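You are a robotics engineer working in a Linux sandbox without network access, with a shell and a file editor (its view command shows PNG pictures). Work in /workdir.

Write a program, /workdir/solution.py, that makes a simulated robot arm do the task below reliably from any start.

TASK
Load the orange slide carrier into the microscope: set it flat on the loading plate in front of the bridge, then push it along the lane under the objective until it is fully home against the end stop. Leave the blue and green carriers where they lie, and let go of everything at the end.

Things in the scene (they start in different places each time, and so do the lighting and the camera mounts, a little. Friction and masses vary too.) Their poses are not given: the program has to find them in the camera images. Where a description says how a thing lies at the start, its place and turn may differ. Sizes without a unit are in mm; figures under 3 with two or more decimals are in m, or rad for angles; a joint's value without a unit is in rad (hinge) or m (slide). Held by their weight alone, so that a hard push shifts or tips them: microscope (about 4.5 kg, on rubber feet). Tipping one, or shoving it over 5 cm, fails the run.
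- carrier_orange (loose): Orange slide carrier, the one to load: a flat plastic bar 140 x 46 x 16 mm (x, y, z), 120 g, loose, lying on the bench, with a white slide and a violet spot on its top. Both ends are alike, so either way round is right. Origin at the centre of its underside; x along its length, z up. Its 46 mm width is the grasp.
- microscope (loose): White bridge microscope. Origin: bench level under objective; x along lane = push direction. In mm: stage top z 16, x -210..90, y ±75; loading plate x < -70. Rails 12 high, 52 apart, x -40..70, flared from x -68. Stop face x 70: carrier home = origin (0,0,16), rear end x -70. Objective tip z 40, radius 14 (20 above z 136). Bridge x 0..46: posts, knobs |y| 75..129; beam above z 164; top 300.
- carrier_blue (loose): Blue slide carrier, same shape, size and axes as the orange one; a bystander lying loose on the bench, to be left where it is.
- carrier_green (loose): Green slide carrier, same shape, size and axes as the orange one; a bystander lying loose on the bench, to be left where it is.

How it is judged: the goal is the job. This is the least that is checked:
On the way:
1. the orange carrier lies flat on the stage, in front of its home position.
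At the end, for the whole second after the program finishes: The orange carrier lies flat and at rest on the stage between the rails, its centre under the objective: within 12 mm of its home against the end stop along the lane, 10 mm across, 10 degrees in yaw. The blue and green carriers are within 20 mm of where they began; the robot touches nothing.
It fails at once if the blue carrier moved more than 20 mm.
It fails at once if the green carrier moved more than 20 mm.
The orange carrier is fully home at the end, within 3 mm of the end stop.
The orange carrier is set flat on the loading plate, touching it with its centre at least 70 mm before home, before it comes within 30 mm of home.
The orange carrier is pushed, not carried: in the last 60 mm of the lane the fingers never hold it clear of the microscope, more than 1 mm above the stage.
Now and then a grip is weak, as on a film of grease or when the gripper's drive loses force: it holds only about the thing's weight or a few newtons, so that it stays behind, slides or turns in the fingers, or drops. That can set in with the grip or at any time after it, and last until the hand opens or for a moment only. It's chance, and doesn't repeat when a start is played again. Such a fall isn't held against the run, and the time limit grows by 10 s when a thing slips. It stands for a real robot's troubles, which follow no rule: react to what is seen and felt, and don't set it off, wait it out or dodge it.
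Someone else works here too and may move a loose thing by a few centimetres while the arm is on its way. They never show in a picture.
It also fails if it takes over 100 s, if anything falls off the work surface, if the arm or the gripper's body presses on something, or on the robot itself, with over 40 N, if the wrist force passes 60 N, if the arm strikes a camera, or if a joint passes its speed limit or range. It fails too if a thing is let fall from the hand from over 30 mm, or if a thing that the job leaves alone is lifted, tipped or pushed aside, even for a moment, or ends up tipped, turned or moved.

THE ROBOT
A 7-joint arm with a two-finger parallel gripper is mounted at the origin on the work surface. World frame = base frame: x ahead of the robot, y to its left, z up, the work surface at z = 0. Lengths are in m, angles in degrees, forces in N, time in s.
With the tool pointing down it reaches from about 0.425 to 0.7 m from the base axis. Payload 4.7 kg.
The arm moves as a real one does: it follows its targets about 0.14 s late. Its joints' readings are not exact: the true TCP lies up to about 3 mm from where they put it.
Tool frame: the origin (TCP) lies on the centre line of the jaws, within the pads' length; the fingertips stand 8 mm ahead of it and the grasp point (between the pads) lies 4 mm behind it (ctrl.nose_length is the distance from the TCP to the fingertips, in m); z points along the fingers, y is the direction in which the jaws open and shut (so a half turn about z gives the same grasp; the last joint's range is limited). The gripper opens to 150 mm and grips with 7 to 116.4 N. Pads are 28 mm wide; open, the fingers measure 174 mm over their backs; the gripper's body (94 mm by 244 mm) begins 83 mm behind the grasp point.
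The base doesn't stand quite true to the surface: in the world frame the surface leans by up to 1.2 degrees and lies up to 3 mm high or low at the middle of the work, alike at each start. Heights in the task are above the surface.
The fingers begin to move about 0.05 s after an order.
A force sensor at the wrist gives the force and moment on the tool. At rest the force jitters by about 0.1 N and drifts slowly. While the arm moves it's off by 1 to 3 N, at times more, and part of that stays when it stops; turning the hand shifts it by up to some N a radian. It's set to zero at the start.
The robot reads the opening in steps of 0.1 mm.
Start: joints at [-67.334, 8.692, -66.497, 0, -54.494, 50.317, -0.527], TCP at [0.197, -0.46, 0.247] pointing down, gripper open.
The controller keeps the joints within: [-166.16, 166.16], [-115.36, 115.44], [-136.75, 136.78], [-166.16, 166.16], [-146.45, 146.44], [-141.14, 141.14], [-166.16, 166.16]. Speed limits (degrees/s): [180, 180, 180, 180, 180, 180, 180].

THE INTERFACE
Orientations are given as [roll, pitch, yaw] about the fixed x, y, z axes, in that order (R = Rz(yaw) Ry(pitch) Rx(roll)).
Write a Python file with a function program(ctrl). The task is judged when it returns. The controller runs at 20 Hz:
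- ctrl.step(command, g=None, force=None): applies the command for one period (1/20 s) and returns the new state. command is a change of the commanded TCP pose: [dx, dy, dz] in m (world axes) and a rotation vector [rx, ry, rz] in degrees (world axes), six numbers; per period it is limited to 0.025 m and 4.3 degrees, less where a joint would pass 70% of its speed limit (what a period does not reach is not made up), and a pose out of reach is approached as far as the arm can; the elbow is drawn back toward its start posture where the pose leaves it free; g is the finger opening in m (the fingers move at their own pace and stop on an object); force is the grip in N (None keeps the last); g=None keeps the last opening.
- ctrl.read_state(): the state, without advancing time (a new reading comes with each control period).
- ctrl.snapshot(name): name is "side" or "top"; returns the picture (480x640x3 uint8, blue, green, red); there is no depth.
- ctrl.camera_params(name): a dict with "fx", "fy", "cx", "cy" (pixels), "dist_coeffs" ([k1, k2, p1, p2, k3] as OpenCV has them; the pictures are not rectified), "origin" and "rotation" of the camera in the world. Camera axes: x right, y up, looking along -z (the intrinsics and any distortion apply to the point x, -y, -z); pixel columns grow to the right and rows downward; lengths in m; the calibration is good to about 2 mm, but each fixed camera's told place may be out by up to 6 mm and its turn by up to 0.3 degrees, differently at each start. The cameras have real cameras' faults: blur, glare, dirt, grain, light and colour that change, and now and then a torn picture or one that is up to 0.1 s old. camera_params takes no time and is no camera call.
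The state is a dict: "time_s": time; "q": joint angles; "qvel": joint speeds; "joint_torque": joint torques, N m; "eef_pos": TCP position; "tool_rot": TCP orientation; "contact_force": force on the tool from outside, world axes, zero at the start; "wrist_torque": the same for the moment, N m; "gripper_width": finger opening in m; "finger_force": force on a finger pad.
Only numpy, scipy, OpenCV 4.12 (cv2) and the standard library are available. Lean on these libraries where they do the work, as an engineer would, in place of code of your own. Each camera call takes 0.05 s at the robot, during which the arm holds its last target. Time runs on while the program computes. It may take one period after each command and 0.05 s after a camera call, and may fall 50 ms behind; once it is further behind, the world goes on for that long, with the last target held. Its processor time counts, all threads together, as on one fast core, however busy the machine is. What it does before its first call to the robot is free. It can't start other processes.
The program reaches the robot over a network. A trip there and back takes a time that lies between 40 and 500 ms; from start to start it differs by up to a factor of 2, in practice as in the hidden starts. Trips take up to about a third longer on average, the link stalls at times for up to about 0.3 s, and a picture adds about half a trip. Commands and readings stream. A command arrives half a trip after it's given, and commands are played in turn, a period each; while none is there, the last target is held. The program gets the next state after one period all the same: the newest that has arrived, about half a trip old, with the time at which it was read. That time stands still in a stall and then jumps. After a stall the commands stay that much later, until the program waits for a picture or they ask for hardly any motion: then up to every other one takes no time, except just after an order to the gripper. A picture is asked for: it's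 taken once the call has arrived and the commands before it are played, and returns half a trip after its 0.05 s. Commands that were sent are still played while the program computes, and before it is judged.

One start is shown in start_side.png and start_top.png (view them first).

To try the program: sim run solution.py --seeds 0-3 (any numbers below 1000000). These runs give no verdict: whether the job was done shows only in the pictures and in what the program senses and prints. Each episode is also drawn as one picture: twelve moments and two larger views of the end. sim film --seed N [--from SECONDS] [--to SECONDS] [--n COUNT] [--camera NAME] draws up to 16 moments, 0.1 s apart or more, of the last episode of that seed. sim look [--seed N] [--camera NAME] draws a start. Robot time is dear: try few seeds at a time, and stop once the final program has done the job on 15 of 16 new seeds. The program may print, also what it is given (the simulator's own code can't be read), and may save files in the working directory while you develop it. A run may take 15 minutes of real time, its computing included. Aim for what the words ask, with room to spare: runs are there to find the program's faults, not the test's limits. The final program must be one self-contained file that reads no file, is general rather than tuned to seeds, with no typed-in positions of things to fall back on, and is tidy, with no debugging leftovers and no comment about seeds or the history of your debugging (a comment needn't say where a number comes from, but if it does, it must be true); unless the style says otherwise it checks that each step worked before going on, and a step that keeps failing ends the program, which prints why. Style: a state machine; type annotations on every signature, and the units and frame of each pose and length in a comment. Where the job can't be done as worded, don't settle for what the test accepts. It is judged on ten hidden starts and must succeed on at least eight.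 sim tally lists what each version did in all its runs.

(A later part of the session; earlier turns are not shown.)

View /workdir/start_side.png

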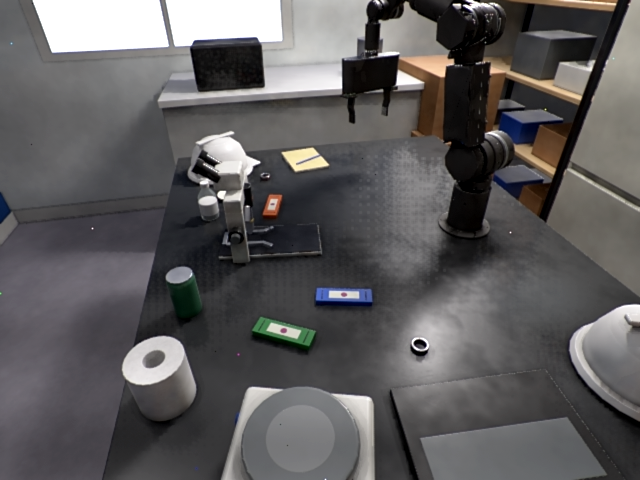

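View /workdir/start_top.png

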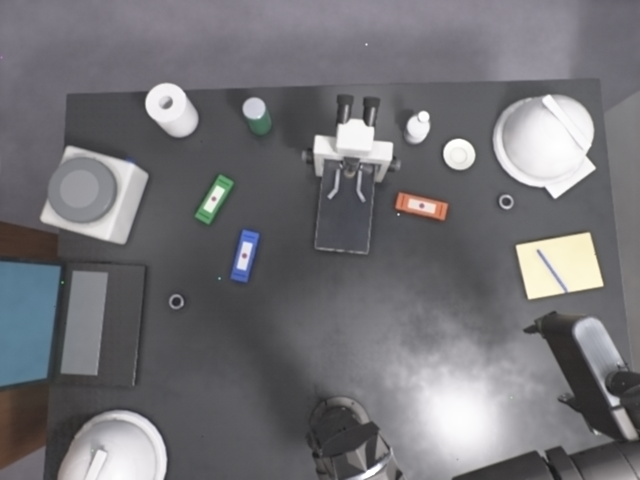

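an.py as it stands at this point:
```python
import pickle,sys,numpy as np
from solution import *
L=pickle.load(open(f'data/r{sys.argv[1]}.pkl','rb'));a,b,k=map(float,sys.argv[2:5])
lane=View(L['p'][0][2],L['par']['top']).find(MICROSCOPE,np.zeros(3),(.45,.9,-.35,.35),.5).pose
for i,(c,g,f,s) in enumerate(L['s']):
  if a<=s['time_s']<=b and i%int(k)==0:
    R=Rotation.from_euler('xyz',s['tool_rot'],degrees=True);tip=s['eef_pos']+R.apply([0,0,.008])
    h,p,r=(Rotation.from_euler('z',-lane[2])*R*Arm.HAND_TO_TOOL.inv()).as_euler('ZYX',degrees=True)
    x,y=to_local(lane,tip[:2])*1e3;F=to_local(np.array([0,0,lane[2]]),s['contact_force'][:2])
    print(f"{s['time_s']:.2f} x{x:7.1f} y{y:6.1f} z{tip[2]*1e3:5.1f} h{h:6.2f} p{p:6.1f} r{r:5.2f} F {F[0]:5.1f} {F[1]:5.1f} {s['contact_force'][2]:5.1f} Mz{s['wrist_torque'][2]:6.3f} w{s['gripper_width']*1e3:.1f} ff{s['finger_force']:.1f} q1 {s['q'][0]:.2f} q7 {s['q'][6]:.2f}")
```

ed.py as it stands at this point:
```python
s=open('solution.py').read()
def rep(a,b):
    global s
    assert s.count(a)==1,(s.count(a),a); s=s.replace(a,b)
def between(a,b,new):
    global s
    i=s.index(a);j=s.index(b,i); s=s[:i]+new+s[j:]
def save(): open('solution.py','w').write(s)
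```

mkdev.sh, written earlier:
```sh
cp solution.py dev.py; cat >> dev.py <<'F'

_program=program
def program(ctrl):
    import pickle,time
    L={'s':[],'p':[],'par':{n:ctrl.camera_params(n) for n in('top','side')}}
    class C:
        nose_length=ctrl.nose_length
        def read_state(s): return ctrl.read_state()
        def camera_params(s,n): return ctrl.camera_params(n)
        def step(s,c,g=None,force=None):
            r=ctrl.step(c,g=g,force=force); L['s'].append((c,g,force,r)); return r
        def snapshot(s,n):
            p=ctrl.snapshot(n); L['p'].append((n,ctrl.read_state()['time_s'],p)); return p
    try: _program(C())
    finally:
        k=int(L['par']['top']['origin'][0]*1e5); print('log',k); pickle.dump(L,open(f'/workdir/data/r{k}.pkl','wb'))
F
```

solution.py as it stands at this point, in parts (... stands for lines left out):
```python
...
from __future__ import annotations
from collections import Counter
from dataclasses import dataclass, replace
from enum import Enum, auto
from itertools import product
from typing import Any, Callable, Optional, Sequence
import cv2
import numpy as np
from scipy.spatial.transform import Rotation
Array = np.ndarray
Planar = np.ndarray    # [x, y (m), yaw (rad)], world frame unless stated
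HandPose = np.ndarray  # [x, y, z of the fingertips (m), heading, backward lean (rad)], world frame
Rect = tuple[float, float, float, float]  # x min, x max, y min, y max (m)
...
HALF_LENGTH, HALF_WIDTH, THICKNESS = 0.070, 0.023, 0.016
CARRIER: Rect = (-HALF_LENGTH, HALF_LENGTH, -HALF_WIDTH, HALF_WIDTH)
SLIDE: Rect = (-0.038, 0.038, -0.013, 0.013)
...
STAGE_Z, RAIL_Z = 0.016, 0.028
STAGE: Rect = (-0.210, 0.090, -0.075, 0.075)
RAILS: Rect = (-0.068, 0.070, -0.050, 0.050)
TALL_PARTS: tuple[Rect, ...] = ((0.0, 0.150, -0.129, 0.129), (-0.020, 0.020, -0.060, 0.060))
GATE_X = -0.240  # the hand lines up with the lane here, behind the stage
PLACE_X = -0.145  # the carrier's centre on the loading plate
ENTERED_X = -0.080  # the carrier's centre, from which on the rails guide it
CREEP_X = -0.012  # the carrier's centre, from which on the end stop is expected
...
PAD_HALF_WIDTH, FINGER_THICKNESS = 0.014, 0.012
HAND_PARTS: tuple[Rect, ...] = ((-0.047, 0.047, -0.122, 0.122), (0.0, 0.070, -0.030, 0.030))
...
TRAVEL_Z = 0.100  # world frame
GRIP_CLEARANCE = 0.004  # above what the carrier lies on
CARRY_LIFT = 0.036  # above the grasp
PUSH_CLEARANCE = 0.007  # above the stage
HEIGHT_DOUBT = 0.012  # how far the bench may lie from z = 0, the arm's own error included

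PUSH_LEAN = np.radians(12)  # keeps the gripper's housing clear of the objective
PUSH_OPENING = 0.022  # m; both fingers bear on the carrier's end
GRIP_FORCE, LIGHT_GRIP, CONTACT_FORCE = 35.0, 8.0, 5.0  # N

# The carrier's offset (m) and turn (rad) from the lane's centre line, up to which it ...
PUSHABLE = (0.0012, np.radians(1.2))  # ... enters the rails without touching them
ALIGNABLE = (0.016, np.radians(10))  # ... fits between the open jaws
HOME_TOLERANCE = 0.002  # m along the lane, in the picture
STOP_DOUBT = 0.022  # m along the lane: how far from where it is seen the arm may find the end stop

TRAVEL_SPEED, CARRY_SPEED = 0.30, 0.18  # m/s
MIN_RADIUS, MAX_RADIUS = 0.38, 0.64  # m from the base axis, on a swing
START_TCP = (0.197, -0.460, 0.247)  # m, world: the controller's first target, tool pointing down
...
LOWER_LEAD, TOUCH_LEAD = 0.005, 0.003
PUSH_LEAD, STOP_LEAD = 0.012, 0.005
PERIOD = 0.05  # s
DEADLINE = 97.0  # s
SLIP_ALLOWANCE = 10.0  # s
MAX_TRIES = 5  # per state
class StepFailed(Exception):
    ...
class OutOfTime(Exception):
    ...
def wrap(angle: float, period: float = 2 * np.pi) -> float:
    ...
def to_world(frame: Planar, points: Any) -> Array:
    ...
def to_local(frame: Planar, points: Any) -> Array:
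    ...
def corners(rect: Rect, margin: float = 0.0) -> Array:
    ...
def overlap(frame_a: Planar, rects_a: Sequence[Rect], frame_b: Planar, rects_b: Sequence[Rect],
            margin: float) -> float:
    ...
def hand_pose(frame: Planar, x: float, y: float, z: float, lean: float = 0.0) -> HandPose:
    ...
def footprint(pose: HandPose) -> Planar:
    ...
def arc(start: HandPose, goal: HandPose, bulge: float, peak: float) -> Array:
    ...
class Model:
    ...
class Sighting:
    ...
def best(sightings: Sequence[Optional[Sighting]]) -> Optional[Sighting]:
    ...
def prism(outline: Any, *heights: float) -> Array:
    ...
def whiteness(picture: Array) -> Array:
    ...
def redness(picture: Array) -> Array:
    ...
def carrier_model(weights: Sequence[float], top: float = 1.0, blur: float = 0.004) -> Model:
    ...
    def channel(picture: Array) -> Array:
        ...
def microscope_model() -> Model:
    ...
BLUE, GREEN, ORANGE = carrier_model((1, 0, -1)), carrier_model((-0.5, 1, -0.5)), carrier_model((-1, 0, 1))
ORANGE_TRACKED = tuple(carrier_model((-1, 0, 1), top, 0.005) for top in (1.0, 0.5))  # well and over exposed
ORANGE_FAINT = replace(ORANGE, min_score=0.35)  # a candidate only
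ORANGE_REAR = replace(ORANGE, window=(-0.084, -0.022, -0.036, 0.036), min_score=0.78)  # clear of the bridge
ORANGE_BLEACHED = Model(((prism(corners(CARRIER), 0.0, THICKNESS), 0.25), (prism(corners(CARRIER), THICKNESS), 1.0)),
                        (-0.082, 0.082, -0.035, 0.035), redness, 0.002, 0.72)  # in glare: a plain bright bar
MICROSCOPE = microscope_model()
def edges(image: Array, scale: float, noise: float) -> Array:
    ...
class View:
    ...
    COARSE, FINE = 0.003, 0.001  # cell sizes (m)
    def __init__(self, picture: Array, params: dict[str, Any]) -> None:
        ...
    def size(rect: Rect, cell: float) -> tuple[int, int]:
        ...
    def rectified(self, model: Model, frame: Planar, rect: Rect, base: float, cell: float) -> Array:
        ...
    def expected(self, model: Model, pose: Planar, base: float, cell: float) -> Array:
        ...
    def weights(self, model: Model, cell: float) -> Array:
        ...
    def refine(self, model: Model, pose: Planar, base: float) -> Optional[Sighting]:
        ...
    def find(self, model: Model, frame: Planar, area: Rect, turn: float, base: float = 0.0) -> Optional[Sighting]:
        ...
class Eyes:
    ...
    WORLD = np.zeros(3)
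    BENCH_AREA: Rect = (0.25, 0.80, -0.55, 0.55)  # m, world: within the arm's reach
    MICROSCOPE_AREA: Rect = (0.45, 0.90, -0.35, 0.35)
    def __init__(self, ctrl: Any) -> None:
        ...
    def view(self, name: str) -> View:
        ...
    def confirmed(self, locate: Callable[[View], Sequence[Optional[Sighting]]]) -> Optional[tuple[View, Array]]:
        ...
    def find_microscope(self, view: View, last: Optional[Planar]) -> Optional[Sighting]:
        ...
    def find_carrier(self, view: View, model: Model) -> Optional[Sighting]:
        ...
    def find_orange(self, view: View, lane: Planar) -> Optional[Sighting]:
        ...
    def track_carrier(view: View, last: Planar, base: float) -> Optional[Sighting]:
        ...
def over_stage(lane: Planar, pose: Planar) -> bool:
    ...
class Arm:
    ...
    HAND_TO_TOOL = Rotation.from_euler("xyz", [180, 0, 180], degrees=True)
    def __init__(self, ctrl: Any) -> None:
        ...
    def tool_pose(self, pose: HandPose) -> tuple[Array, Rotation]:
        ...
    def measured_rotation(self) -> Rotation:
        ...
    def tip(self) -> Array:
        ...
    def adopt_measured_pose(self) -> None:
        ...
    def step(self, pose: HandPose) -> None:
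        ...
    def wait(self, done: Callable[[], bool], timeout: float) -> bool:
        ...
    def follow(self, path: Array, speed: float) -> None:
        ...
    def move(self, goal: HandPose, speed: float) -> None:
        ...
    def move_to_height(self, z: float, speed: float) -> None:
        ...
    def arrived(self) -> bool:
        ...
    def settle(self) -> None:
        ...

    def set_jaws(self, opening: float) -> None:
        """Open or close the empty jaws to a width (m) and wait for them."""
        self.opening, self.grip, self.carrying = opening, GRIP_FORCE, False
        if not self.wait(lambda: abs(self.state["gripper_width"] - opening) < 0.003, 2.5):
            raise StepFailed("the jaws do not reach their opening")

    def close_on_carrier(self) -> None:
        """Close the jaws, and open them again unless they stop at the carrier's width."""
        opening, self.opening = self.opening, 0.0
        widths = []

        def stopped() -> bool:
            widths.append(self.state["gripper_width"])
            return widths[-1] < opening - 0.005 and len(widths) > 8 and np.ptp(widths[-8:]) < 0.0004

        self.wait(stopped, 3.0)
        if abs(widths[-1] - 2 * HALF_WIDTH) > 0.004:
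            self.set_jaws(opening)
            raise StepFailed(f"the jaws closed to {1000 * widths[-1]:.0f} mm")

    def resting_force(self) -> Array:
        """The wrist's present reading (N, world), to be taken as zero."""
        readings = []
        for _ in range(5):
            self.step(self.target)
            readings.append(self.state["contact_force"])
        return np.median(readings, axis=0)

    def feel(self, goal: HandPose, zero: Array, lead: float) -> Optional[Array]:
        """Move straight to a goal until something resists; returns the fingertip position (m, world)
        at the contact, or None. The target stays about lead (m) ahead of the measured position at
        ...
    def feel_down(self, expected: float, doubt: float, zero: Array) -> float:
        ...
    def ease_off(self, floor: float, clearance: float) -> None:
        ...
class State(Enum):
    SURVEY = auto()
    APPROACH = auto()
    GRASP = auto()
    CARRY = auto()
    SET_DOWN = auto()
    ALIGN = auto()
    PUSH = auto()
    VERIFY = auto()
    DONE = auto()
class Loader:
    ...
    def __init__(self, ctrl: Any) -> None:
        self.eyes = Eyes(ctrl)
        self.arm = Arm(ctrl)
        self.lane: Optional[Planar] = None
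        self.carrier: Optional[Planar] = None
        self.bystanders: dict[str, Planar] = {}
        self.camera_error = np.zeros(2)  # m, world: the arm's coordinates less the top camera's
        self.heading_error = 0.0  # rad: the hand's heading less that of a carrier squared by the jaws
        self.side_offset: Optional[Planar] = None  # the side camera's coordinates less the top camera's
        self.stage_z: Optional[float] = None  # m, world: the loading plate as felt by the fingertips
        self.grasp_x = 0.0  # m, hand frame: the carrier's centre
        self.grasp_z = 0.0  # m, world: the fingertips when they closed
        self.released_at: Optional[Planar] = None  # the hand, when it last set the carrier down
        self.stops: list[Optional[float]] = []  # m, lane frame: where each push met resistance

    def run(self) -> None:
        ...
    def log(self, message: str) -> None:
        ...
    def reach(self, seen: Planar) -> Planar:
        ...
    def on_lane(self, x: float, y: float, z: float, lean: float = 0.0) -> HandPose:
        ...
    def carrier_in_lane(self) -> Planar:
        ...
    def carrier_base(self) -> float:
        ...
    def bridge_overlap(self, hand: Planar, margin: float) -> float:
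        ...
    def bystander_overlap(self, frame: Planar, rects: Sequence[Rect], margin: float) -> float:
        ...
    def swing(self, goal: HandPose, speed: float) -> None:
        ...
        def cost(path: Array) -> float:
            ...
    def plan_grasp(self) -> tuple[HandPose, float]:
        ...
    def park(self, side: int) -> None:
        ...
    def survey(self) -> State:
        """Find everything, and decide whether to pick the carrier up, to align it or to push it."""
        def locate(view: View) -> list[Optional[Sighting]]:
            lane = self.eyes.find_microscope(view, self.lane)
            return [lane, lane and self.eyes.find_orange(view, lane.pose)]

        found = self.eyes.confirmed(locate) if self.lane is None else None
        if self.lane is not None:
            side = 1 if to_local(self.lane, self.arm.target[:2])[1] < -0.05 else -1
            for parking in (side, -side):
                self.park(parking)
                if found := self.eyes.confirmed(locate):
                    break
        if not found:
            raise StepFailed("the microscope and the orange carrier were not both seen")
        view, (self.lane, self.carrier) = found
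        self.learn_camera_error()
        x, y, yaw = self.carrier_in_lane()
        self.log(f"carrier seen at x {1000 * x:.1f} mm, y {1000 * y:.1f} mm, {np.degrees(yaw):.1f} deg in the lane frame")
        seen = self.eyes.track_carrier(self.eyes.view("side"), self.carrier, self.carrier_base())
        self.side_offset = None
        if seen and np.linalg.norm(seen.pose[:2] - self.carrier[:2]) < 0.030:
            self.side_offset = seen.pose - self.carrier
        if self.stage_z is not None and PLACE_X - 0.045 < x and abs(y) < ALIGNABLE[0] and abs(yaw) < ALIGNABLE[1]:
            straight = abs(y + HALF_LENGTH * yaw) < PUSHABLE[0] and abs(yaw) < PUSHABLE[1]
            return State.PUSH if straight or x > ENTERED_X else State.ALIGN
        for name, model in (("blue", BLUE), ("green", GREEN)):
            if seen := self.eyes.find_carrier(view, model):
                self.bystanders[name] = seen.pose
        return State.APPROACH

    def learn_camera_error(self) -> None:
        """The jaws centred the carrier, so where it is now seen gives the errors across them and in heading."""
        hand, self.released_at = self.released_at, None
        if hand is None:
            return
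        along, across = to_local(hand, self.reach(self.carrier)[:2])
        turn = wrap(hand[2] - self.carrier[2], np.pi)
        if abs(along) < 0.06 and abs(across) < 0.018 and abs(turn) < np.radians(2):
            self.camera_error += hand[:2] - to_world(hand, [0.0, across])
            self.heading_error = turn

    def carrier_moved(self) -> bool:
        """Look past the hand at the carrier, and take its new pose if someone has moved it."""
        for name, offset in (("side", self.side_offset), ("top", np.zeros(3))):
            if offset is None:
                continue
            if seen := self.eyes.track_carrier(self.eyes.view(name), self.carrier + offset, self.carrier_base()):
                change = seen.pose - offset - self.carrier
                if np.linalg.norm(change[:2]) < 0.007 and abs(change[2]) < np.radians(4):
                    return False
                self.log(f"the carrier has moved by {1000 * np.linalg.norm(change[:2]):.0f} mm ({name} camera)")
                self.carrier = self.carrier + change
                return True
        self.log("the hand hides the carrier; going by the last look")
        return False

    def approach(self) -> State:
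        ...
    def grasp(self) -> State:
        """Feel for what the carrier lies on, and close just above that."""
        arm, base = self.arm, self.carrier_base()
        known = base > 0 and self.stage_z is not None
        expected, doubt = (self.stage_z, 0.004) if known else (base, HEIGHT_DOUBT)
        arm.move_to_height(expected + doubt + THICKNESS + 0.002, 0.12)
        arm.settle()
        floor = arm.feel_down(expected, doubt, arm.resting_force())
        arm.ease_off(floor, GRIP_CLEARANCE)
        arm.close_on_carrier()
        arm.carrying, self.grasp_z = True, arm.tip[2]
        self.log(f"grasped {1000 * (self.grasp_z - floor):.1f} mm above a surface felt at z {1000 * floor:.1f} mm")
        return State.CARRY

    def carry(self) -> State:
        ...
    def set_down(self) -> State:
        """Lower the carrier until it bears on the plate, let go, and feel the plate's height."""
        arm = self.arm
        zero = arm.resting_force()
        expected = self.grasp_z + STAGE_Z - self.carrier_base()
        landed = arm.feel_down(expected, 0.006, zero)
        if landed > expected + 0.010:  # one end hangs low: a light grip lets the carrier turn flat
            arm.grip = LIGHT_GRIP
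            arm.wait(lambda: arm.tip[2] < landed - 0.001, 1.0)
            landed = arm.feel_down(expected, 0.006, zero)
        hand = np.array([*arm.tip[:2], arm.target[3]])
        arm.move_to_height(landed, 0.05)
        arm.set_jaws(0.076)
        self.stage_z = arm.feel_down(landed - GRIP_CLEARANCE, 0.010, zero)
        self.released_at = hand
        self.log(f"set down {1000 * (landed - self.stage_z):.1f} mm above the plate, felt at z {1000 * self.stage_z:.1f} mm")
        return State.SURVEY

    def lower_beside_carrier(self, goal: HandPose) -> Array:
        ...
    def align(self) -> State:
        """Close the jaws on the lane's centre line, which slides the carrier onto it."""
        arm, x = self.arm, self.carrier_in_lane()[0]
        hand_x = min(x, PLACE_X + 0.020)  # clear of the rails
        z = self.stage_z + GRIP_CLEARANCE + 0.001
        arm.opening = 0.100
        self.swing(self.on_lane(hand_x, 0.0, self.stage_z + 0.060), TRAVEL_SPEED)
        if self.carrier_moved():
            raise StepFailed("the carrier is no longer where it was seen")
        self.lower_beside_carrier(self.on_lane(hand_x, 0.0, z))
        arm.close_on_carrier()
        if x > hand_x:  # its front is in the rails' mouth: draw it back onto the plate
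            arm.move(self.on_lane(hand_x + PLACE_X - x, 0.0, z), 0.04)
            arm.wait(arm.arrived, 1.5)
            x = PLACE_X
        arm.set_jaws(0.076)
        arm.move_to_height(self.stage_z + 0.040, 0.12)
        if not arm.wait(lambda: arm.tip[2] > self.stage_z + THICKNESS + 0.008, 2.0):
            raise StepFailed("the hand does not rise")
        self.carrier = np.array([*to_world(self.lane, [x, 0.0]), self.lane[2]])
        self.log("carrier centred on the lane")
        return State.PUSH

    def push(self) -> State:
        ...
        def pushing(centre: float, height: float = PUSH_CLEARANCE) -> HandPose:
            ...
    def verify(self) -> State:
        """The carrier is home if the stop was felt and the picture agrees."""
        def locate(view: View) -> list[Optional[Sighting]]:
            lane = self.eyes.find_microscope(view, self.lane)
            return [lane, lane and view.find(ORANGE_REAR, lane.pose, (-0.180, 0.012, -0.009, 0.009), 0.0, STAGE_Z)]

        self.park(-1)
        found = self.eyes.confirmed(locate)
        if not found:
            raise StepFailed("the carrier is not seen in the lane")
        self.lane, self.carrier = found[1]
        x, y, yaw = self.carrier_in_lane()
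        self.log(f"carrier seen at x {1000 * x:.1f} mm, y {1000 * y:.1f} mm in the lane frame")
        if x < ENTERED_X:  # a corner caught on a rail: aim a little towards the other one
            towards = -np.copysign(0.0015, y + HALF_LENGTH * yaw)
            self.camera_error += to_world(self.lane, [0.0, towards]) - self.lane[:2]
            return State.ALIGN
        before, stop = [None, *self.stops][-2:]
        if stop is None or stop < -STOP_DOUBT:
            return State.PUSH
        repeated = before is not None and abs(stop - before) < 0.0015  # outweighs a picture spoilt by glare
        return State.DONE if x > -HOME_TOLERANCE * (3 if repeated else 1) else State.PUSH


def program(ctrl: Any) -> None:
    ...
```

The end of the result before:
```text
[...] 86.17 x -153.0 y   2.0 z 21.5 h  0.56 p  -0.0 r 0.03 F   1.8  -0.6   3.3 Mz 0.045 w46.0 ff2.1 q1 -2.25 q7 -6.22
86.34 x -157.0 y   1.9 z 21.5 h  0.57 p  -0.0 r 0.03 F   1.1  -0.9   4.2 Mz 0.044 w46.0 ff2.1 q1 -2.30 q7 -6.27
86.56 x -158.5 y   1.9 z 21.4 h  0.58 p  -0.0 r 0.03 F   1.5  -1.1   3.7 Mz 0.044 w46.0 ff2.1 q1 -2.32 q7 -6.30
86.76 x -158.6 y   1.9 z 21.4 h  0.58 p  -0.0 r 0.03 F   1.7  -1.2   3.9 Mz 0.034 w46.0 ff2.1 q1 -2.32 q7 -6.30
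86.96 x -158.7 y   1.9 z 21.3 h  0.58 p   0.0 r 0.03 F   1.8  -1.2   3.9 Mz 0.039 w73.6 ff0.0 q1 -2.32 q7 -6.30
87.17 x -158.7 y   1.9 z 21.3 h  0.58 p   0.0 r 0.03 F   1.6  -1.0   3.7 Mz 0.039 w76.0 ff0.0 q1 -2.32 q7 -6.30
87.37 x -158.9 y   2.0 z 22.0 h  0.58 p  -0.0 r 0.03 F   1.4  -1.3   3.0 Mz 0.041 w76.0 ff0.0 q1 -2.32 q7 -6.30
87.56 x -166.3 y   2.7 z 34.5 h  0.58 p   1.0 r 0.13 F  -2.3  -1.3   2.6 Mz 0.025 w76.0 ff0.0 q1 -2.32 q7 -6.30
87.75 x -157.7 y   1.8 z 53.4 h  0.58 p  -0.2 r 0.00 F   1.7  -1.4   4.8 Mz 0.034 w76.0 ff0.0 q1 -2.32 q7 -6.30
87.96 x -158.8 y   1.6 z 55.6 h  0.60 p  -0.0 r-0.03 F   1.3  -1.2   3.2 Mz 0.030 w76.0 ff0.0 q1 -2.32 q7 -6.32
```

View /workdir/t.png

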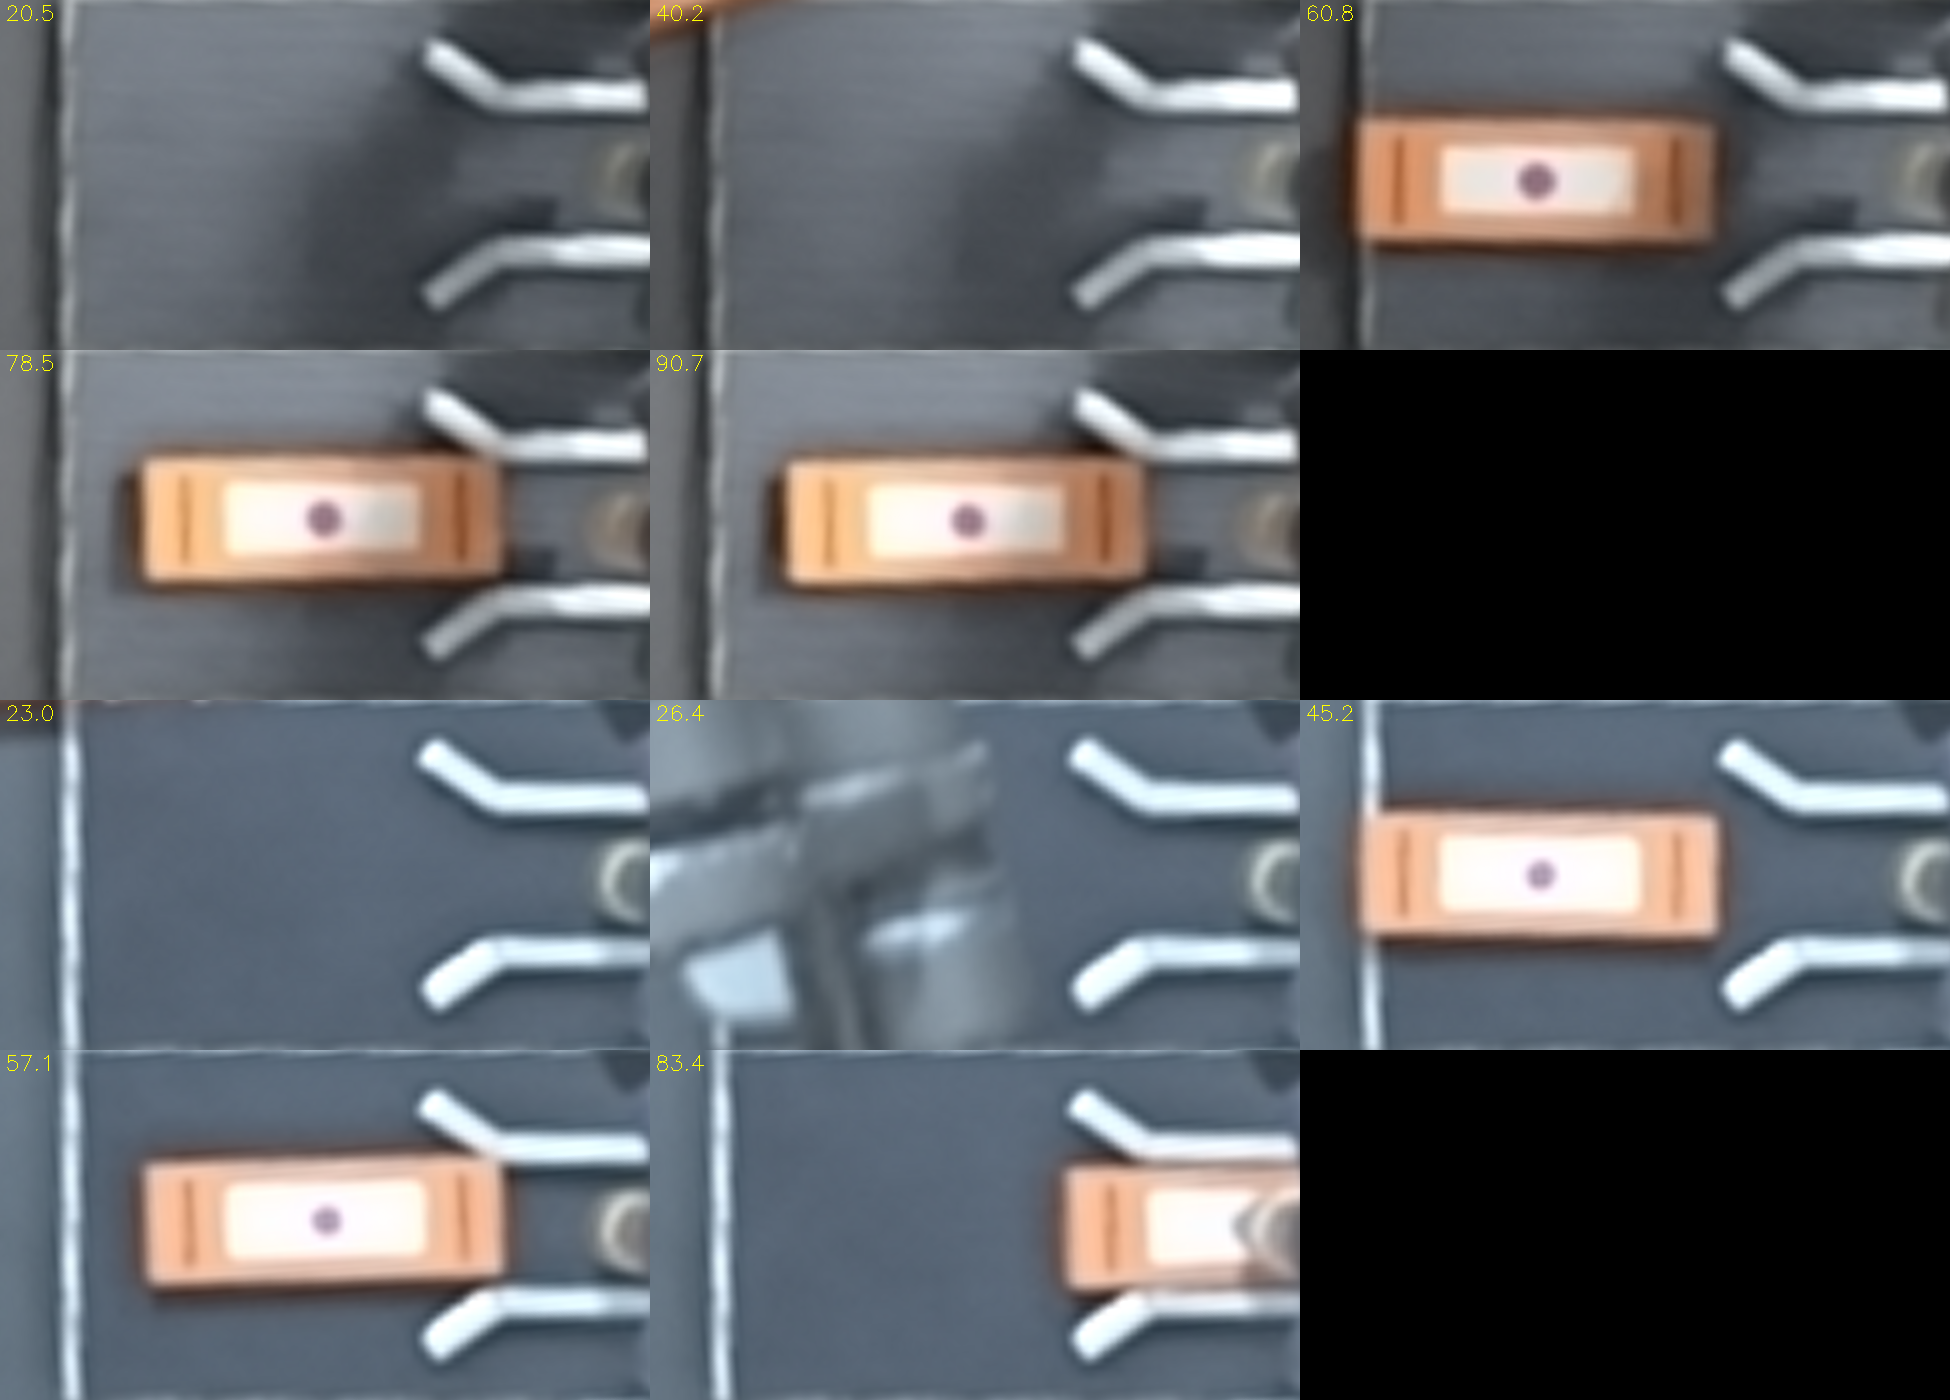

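```bash
cd /workdir; python3 an.py 34572 14.6 16.2 3 | cut -c1-120; python3 an.py 34572 55.5 56.8 6;  cat > e4.py <<'E'
from ed import *
between("    def close_on_carrier","    def resting_force",'''    def close_on_carrier(self) -> None:
        """Close the jaws on the carrier, anew if the grip feels weak; leave them open on failure."""
        opening = self.opening
        for _ in range(3):
            self.opening, widths = 0.0, []

            def stopped() -> bool:
                widths.append(self.state["gripper_width"])
                return widths[-1] < opening - 0.005 and len(widths) > 8 and np.ptp(widths[-8:]) < 0.0004

            self.wait(stopped, 3.0)
            found, force = abs(widths[-1] - 2 * HALF_WIDTH) < 0.004, self.state["finger_force"]
            if found and force > GRIP_FORCE / 2:
                return
            self.set_jaws(opening)
            if not found:
                break
        raise StepFailed(f"the jaws closed to {1000 * widths[-1]:.0f} mm with {force:.0f} N")

''')
rep('''        self.released_at: Optional[Planar] = None  # the hand, when it last set the carrier down
''','''        self.released_at: Optional[Planar] = None  # the hand, when it last let go of the carrier
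        self.released_cleanly = False  # the carrier lay flat and square in the jaws then
        self.calibrated = False  # the two errors come from a clean release
''')
rep('''            straight = abs(y + HALF_LENGTH * yaw) < PUSHABLE[0] and abs(yaw) < PUSHABLE[1]
            return State.PUSH if straight or x > ENTERED_X else State.ALIGN''','''            straight = abs(y + HALF_LENGTH * yaw) < PUSHABLE[0] and abs(yaw) < PUSHABLE[1]
            return State.PUSH if (straight and self.calibrated) or x > ENTERED_X else State.ALIGN''')
rep('''        if abs(along) < 0.06 and abs(across) < 0.018 and abs(turn) < np.radians(2):
            self.camera_error += hand[:2] - to_world(hand, [0.0, across])
            self.heading_error = turn
''','''        undisturbed = abs(along) < 0.06 and abs(across) < 0.018 and abs(turn) < np.radians(2)
        self.calibrated = undisturbed and self.released_cleanly
        if undisturbed:
            self.camera_error += hand[:2] - to_world(hand, [0.0, across])
        if self.calibrated:
            self.heading_error = turn
''')
rep("abs(change[2]) < np.radians(4)","abs(change[2]) < np.radians(7)")
rep('''        hand = np.array([*arm.tip[:2], arm.target[3]])
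''','''        hand = np.array([*arm.tip[:2], arm.target[3]])
        square = arm.state["gripper_width"] < 2 * HALF_WIDTH + 0.0001
''')
rep('''        self.released_at = hand
''','''        self.released_at = hand
        self.released_cleanly = square and abs(landed - self.stage_z - self.grasp_clearance) < 0.002
''')
rep('''        self.grasp_z = 0.0  # m, world: the fingertips when they closed
''','''        self.grasp_z = 0.0  # m, world: the fingertips when they closed
        self.grasp_clearance = 0.0  # m: the fingertips above the carrier's underside
''')
rep('''        arm.carrying, self.grasp_z = True, arm.tip[2]
        self.log(f"grasped {1000 * (self.grasp_z - floor):.1f} mm''','''        arm.carrying, self.grasp_z, self.grasp_clearance = True, arm.tip[2], arm.tip[2] - floor
        self.log(f"grasped {1000 * self.grasp_clearance:.1f} mm''')
rep('''        if x > hand_x:  # its front is in the rails' mouth: draw it back onto the plate
            arm.move(self.on_lane(hand_x + PLACE_X - x, 0.0, z), 0.04)
            arm.wait(arm.arrived, 1.5)
            x = PLACE_X
        arm.set_jaws(0.076)
''','''        if x > hand_x:  # its front is in the rails' mouth: draw it back
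            arm.move(self.on_lane(PLACE_X, 0.0, z), 0.04)
            arm.wait(arm.arrived, 1.5)
        hand = np.array([*arm.tip[:2], arm.target[3]])
        arm.set_jaws(0.076)
        self.log("carrier centred on the lane")
        if x > hand_x or not self.calibrated:
            self.released_at, self.released_cleanly = hand, True
            return State.SURVEY
''')
rep('''self.lane[2]])
        self.log("carrier centred on the lane")
''','''self.lane[2]])
''')
between("        if x < ENTERED_X:  # a corner","            return State.ALIGN\n        before","        if x < ENTERED_X:  # a corner has caught on a rail\n            self.calibrated = False\n")
rep('''        x, y, yaw = self.carrier_in_lane()
        self.log(f"carrier seen at x {1000 * x:.1f} mm, y {1000 * y:.1f} mm in''','''        x, y, _ = self.carrier_in_lane()
        self.log(f"carrier seen at x {1000 * x:.1f} mm, y {1000 * y:.1f} mm in''')
rep("PUSHABLE = (0.0012,","PUSHABLE = (0.0014,")
save()
E
python3 e4.py; sh mkdev.sh
for f in drop snag; do n=$(grep -n -E '^_st=Arm.step|^_l=Loader.learn' f_$f.py | cut -d: -f1); tail -n +$n f_$f.py > tail_$f.txt; done
sed -i 's/if h is not None: self/if h is not None and not hasattr(self,"inj"): self.inj=1; self/' tail_snag.txt
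for f in drop snag; do cat dev.py tail_$f.txt > f_$f.py; done
sim run f_drop.py --seeds 5,22; sim run f_snag.py --seeds 1
```

```text
14.68 x -146.3 y 421.4 z -2.6 h 86.28 p   0.1 r 0.18 F   1.6  -0.2   2.6 Mz 0.043 w90.0 ff0.0 q1 36.65 q7 -53.03
14.82 x -145.7 y 421.8 z -2.3 h 86.28 p   0.1 r 0.09 F   1.8  -0.1   3.5 Mz 0.034 w67.9 ff0.0 q1 36.65 q7 -53.03
14.98 x -145.3 y 422.1 z -2.1 h 86.27 p   0.0 r 0.03 F   2.1  -0.2   4.4 Mz 0.035 w45.7 ff35.0 q1 36.65 q7 -53.02
15.13 x -145.1 y 422.2 z -2.1 h 86.30 p   0.0 r 0.01 F   1.8  -0.4   4.6 Mz 0.046 w45.9 ff14.8 q1 36.65 q7 -53.05
15.28 x -145.0 y 422.3 z -2.2 h 86.30 p  -0.0 r-0.01 F   1.3  -0.3   3.8 Mz 0.048 w45.9 ff4.0 q1 36.65 q7 -53.05
15.43 x -145.0 y 422.3 z -2.2 h 86.30 p  -0.0 r-0.01 F   1.8  -0.8   3.8 Mz 0.043 w45.9 ff4.0 q1 36.65 q7 -53.05
15.57 x -145.0 y 422.3 z -2.2 h 86.30 p  -0.0 r-0.01 F   1.4  -0.6   3.9 Mz 0.047 w45.9 ff4.0 q1 36.65 q7 -53.05
15.73 x -145.0 y 422.3 z -2.2 h 86.30 p  -0.0 r-0.01 F   1.5  -0.5   3.7 Mz 0.048 w45.9 ff4.0 q1 36.65 q7 -53.05
15.86 x -145.3 y 422.1 z -1.2 h 86.28 p   0.0 r 0.01 F   1.4   0.2   2.3 Mz 0.041 w45.9 ff4.0 q1 36.65 q7 -53.03
16.02 x -144.4 y 422.7 z 11.4 h 86.29 p  -0.1 r-0.09 F   2.3   1.1   3.3 Mz 0.060 w33.0 ff0.0 q1 36.65 q7 -53.04
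16.18 x -144.3 y 422.7 z 23.5 h 86.29 p  -0.1 r-0.11 F   1.2  -0.7   3.7 Mz 0.035 w1.5 ff0.0 q1 36.65 q7 -53.04
55.62 x -189.6 y   0.4 z 25.1 h  0.20 p  -0.0 r 0.00 F   1.4  -0.8   3.1 Mz 0.022 w47.1 ff34.8 q1 -2.81 q7 -6.40
55.93 x -189.7 y   0.4 z 23.1 h  0.19 p  -0.0 r 0.00 F   1.4  -1.2   2.7 Mz 0.041 w47.1 ff34.8 q1 -2.81 q7 -6.40
56.23 x -189.6 y   0.4 z 21.3 h  0.20 p  -0.0 r 0.00 F   1.5  -1.6   3.7 Mz 0.038 w47.1 ff34.8 q1 -2.81 q7 -6.40
56.52 x -189.5 y   0.4 z 20.6 h  0.21 p  -0.0 r 0.00 F  -0.8  -1.7  11.8 Mz 0.049 w47.2 ff34.8 q1 -2.81 q7 -6.41
seed 5: stopped at 100.01 s: out of time (100.01 s, 1.84 s of it while the program computed)
  peaks (forces smoothed over 0.04 s; joint_speed as a share of its limit): {'wrist_N': 29.14, 'joint_speed': 0.44}
  printed:
    [  0.9 s] carrier seen at x -184.1 mm, y 456.6 mm, -1.4 deg in the lane frame
       lane [700.7 -32.7  -5. ] car [557.4 438.3  -6.4] side [ 1.5 10.8 -0. ] ['blue', 'green']
    [ 15.8 s] grasped 3.5 mm above a surface felt at z -6.3 mm
       INJECT drop
    [ 20.4 s] CARRY failed: the carrier slipped out of the fingers
    [ 23.5 s] carrier seen at x -209.6 mm, y 102.8 mm, 2.8 deg in the lane frame
       lane [701.  -32.6  -4.8] car [500.7  87.3  -2. ] side [1.  6.1 1.1] ['blue', 'green']
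    [ 34.2 s] grasped 3.7 mm above a surface felt at z -0.8 mm
    [ 42.0 s] set down 3.8 mm above the plate, felt at z 16.8 mm
    [ 45.3 s] carrier seen at x -144.3 mm, y 0.3 mm, -0.3 deg in the lane frame
       lane [700.9 -32.8  -5. ] car [557.3 -19.8  -5.3] side [ 1.9  3.8 -0.4] ['blue', 'green']
    [ 54.0 s] push ended -105.5 mm from the expected home, in contact
    [ 57.1 s] carrier seen at x -109.9 mm, y 1.9 mm in the lane frame
    [ 66.0 s] carrier centred on the lane
    [ 69.3 s] carrier seen at x -123.8 mm, y 0.5 mm, 1.3 deg in the lane frame
       lane [700.9 -32.8  -5. ] car [577.7 -21.4  -3.7] side [ 0.9  4.1 -0.1] ['blue', 'green']
    [ 78.6 s] carrier centred on the lane
    [ 82.0 s] carrier seen at x -137.4 mm, y -0.4 mm, 1.2 deg in the lane frame
       lane [700.9 -32.8  -5. ] car [564.  -21.2  -3.8] side [ 1.5  3.8 -0.2] ['blue', 'green']
    [ 88.9 s] carrier centred on the lane
    [ 97.0 s] push ended -105.2 mm from the expected home, in contact
    log 35218
seed 22: ran (77.8 s, 1.43 s of it while the program computed)
  peaks (forces smoothed over 0.04 s; joint_speed as a share of its limit): {'wrist_N': 21.03, 'joint_speed': 0.43}
  printed:
    [  1.0 s] carrier seen at x -144.9 mm, y 421.8 mm, 86.0 deg in the lane frame
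       lane [704.   -9.8   3.4] car [534.2 402.6  89.4] side [-0.1  5.8  0. ] ['blue', 'green']
    [ 15.3 s] grasped 3.9 mm above a surface felt at z -6.0 mm
       INJECT drop
    [ 19.6 s] CARRY failed: the carrier slipped out of the fingers
    [ 22.5 s] carrier seen at x -202.7 mm, y 95.0 mm, 12.5 deg in the lane frame
       lane [704.3 -10.1   3.3] car [496.5  73.2  15.7] side [ -3.9 -12.    1.4] ['blue', 'green']
    [ 32.9 s] grasped 3.5 mm above a surface felt at z -0.4 mm
    [ 40.1 s] set down 3.2 mm above the plate, felt at z 16.9 mm
    [ 43.2 s] carrier seen at x -145.1 mm, y -2.3 mm, -0.4 deg in the lane frame
       lane [704.2  -9.9   3.4] car [559.5 -20.8   3. ] side [-0.9  1.2  1.1] ['blue', 'green']
    [ 50.1 s] carrier centred on the lane
    [ 53.2 s] carrier seen at x -145.2 mm, y 2.5 mm, 0.4 deg in the lane frame
       lane [704.2  -9.9   3.4] car [559.1 -16.1   3.8] side [-1.5  0.3  1.1] ['blue', 'green']
    [ 59.9 s] carrier centred on the lane
    [ 73.2 s] push ended +2.3 mm from the expected home, in contact
    [ 76.3 s] carrier seen at x 0.7 mm, y 0.7 mm in the lane frame
    [ 76.3 s] done: the orange carrier is home
    log 34572
seed 5 drawn, picture: /workdir/pics/film_22_5.png
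seed 22 drawn, picture: /workdir/pics/film_22_22.png
2 run
seed 1: ran (108.73 s, 1.65 s of it while the program computed)
  peaks (forces smoothed over 0.04 s; joint_speed as a share of its limit): {'wrist_N': 29.45, 'joint_speed': 0.41}
  printed:
    [  1.1 s] carrier seen at x -101.9 mm, y 310.9 mm, -13.5 deg in the lane frame
       lane [ 6.728e+02 -3.000e-01  1.020e+01] car [517.2 287.5  -3.3] side [ 7.2 -3.5  0.3] ['blue', 'green']
    [ 19.1 s] grasped 3.4 mm above a surface felt at z -3.9 mm
    [ 20.2 s] CARRY failed: the carrier slipped out of the fingers
    [ 24.8 s] carrier seen at x -104.2 mm, y 318.3 mm, -12.5 deg in the lane frame
       lane [ 6.731e+02 -5.000e-01  1.030e+01] car [513.9 294.1  -2.3] side [ 7.1 -3.2  0.4] ['blue', 'green']
    [ 38.5 s] grasped 3.5 mm above a surface felt at z -4.0 mm
    [ 48.5 s] set down 3.5 mm above the plate, felt at z 16.9 mm
       INJECT bias
    [ 52.1 s] carrier seen at x -142.2 mm, y 10.5 mm, 0.4 deg in the lane frame
       lane [ 6.731e+02 -5.000e-01  1.020e+01] car [531.3 -15.5  10.6] side [ 4.4 -8.9  0.4] ['blue', 'green']
    [ 59.8 s] carrier centred on the lane
    [ 69.0 s] push ended -103.9 mm from the expected home, in contact
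    [ 72.2 s] carrier seen at x -109.7 mm, y 1.6 mm in the lane frame
    [ 81.8 s] carrier centred on the lane
    [ 85.3 s] carrier seen at x -123.5 mm, y 5.3 mm, -0.7 deg in the lane frame
       lane [ 6.731e+02 -5.000e-01  1.030e+01] car [550.6 -17.2   9.5] side [  3.8 -10.3   0.3] ['blue', 'green']
    [ 95.2 s] carrier centred on the lane
    [ 98.8 s] carrier seen at x -136.2 mm, y 1.5 mm, 0.9 deg in the lane frame
       lane [ 6.731e+02 -5.000e-01  1.020e+01] car [538.8 -23.2  11.2] side [ 4.1 -8.8  0.1] ['blue', 'green']
    [106.5 s] carrier centred on the lane
    [107.0 s] giving up: out of time in ALIGN
    log 34048
seed 1 drawn, picture: /workdir/pics/film_23_1.png
1 run
```

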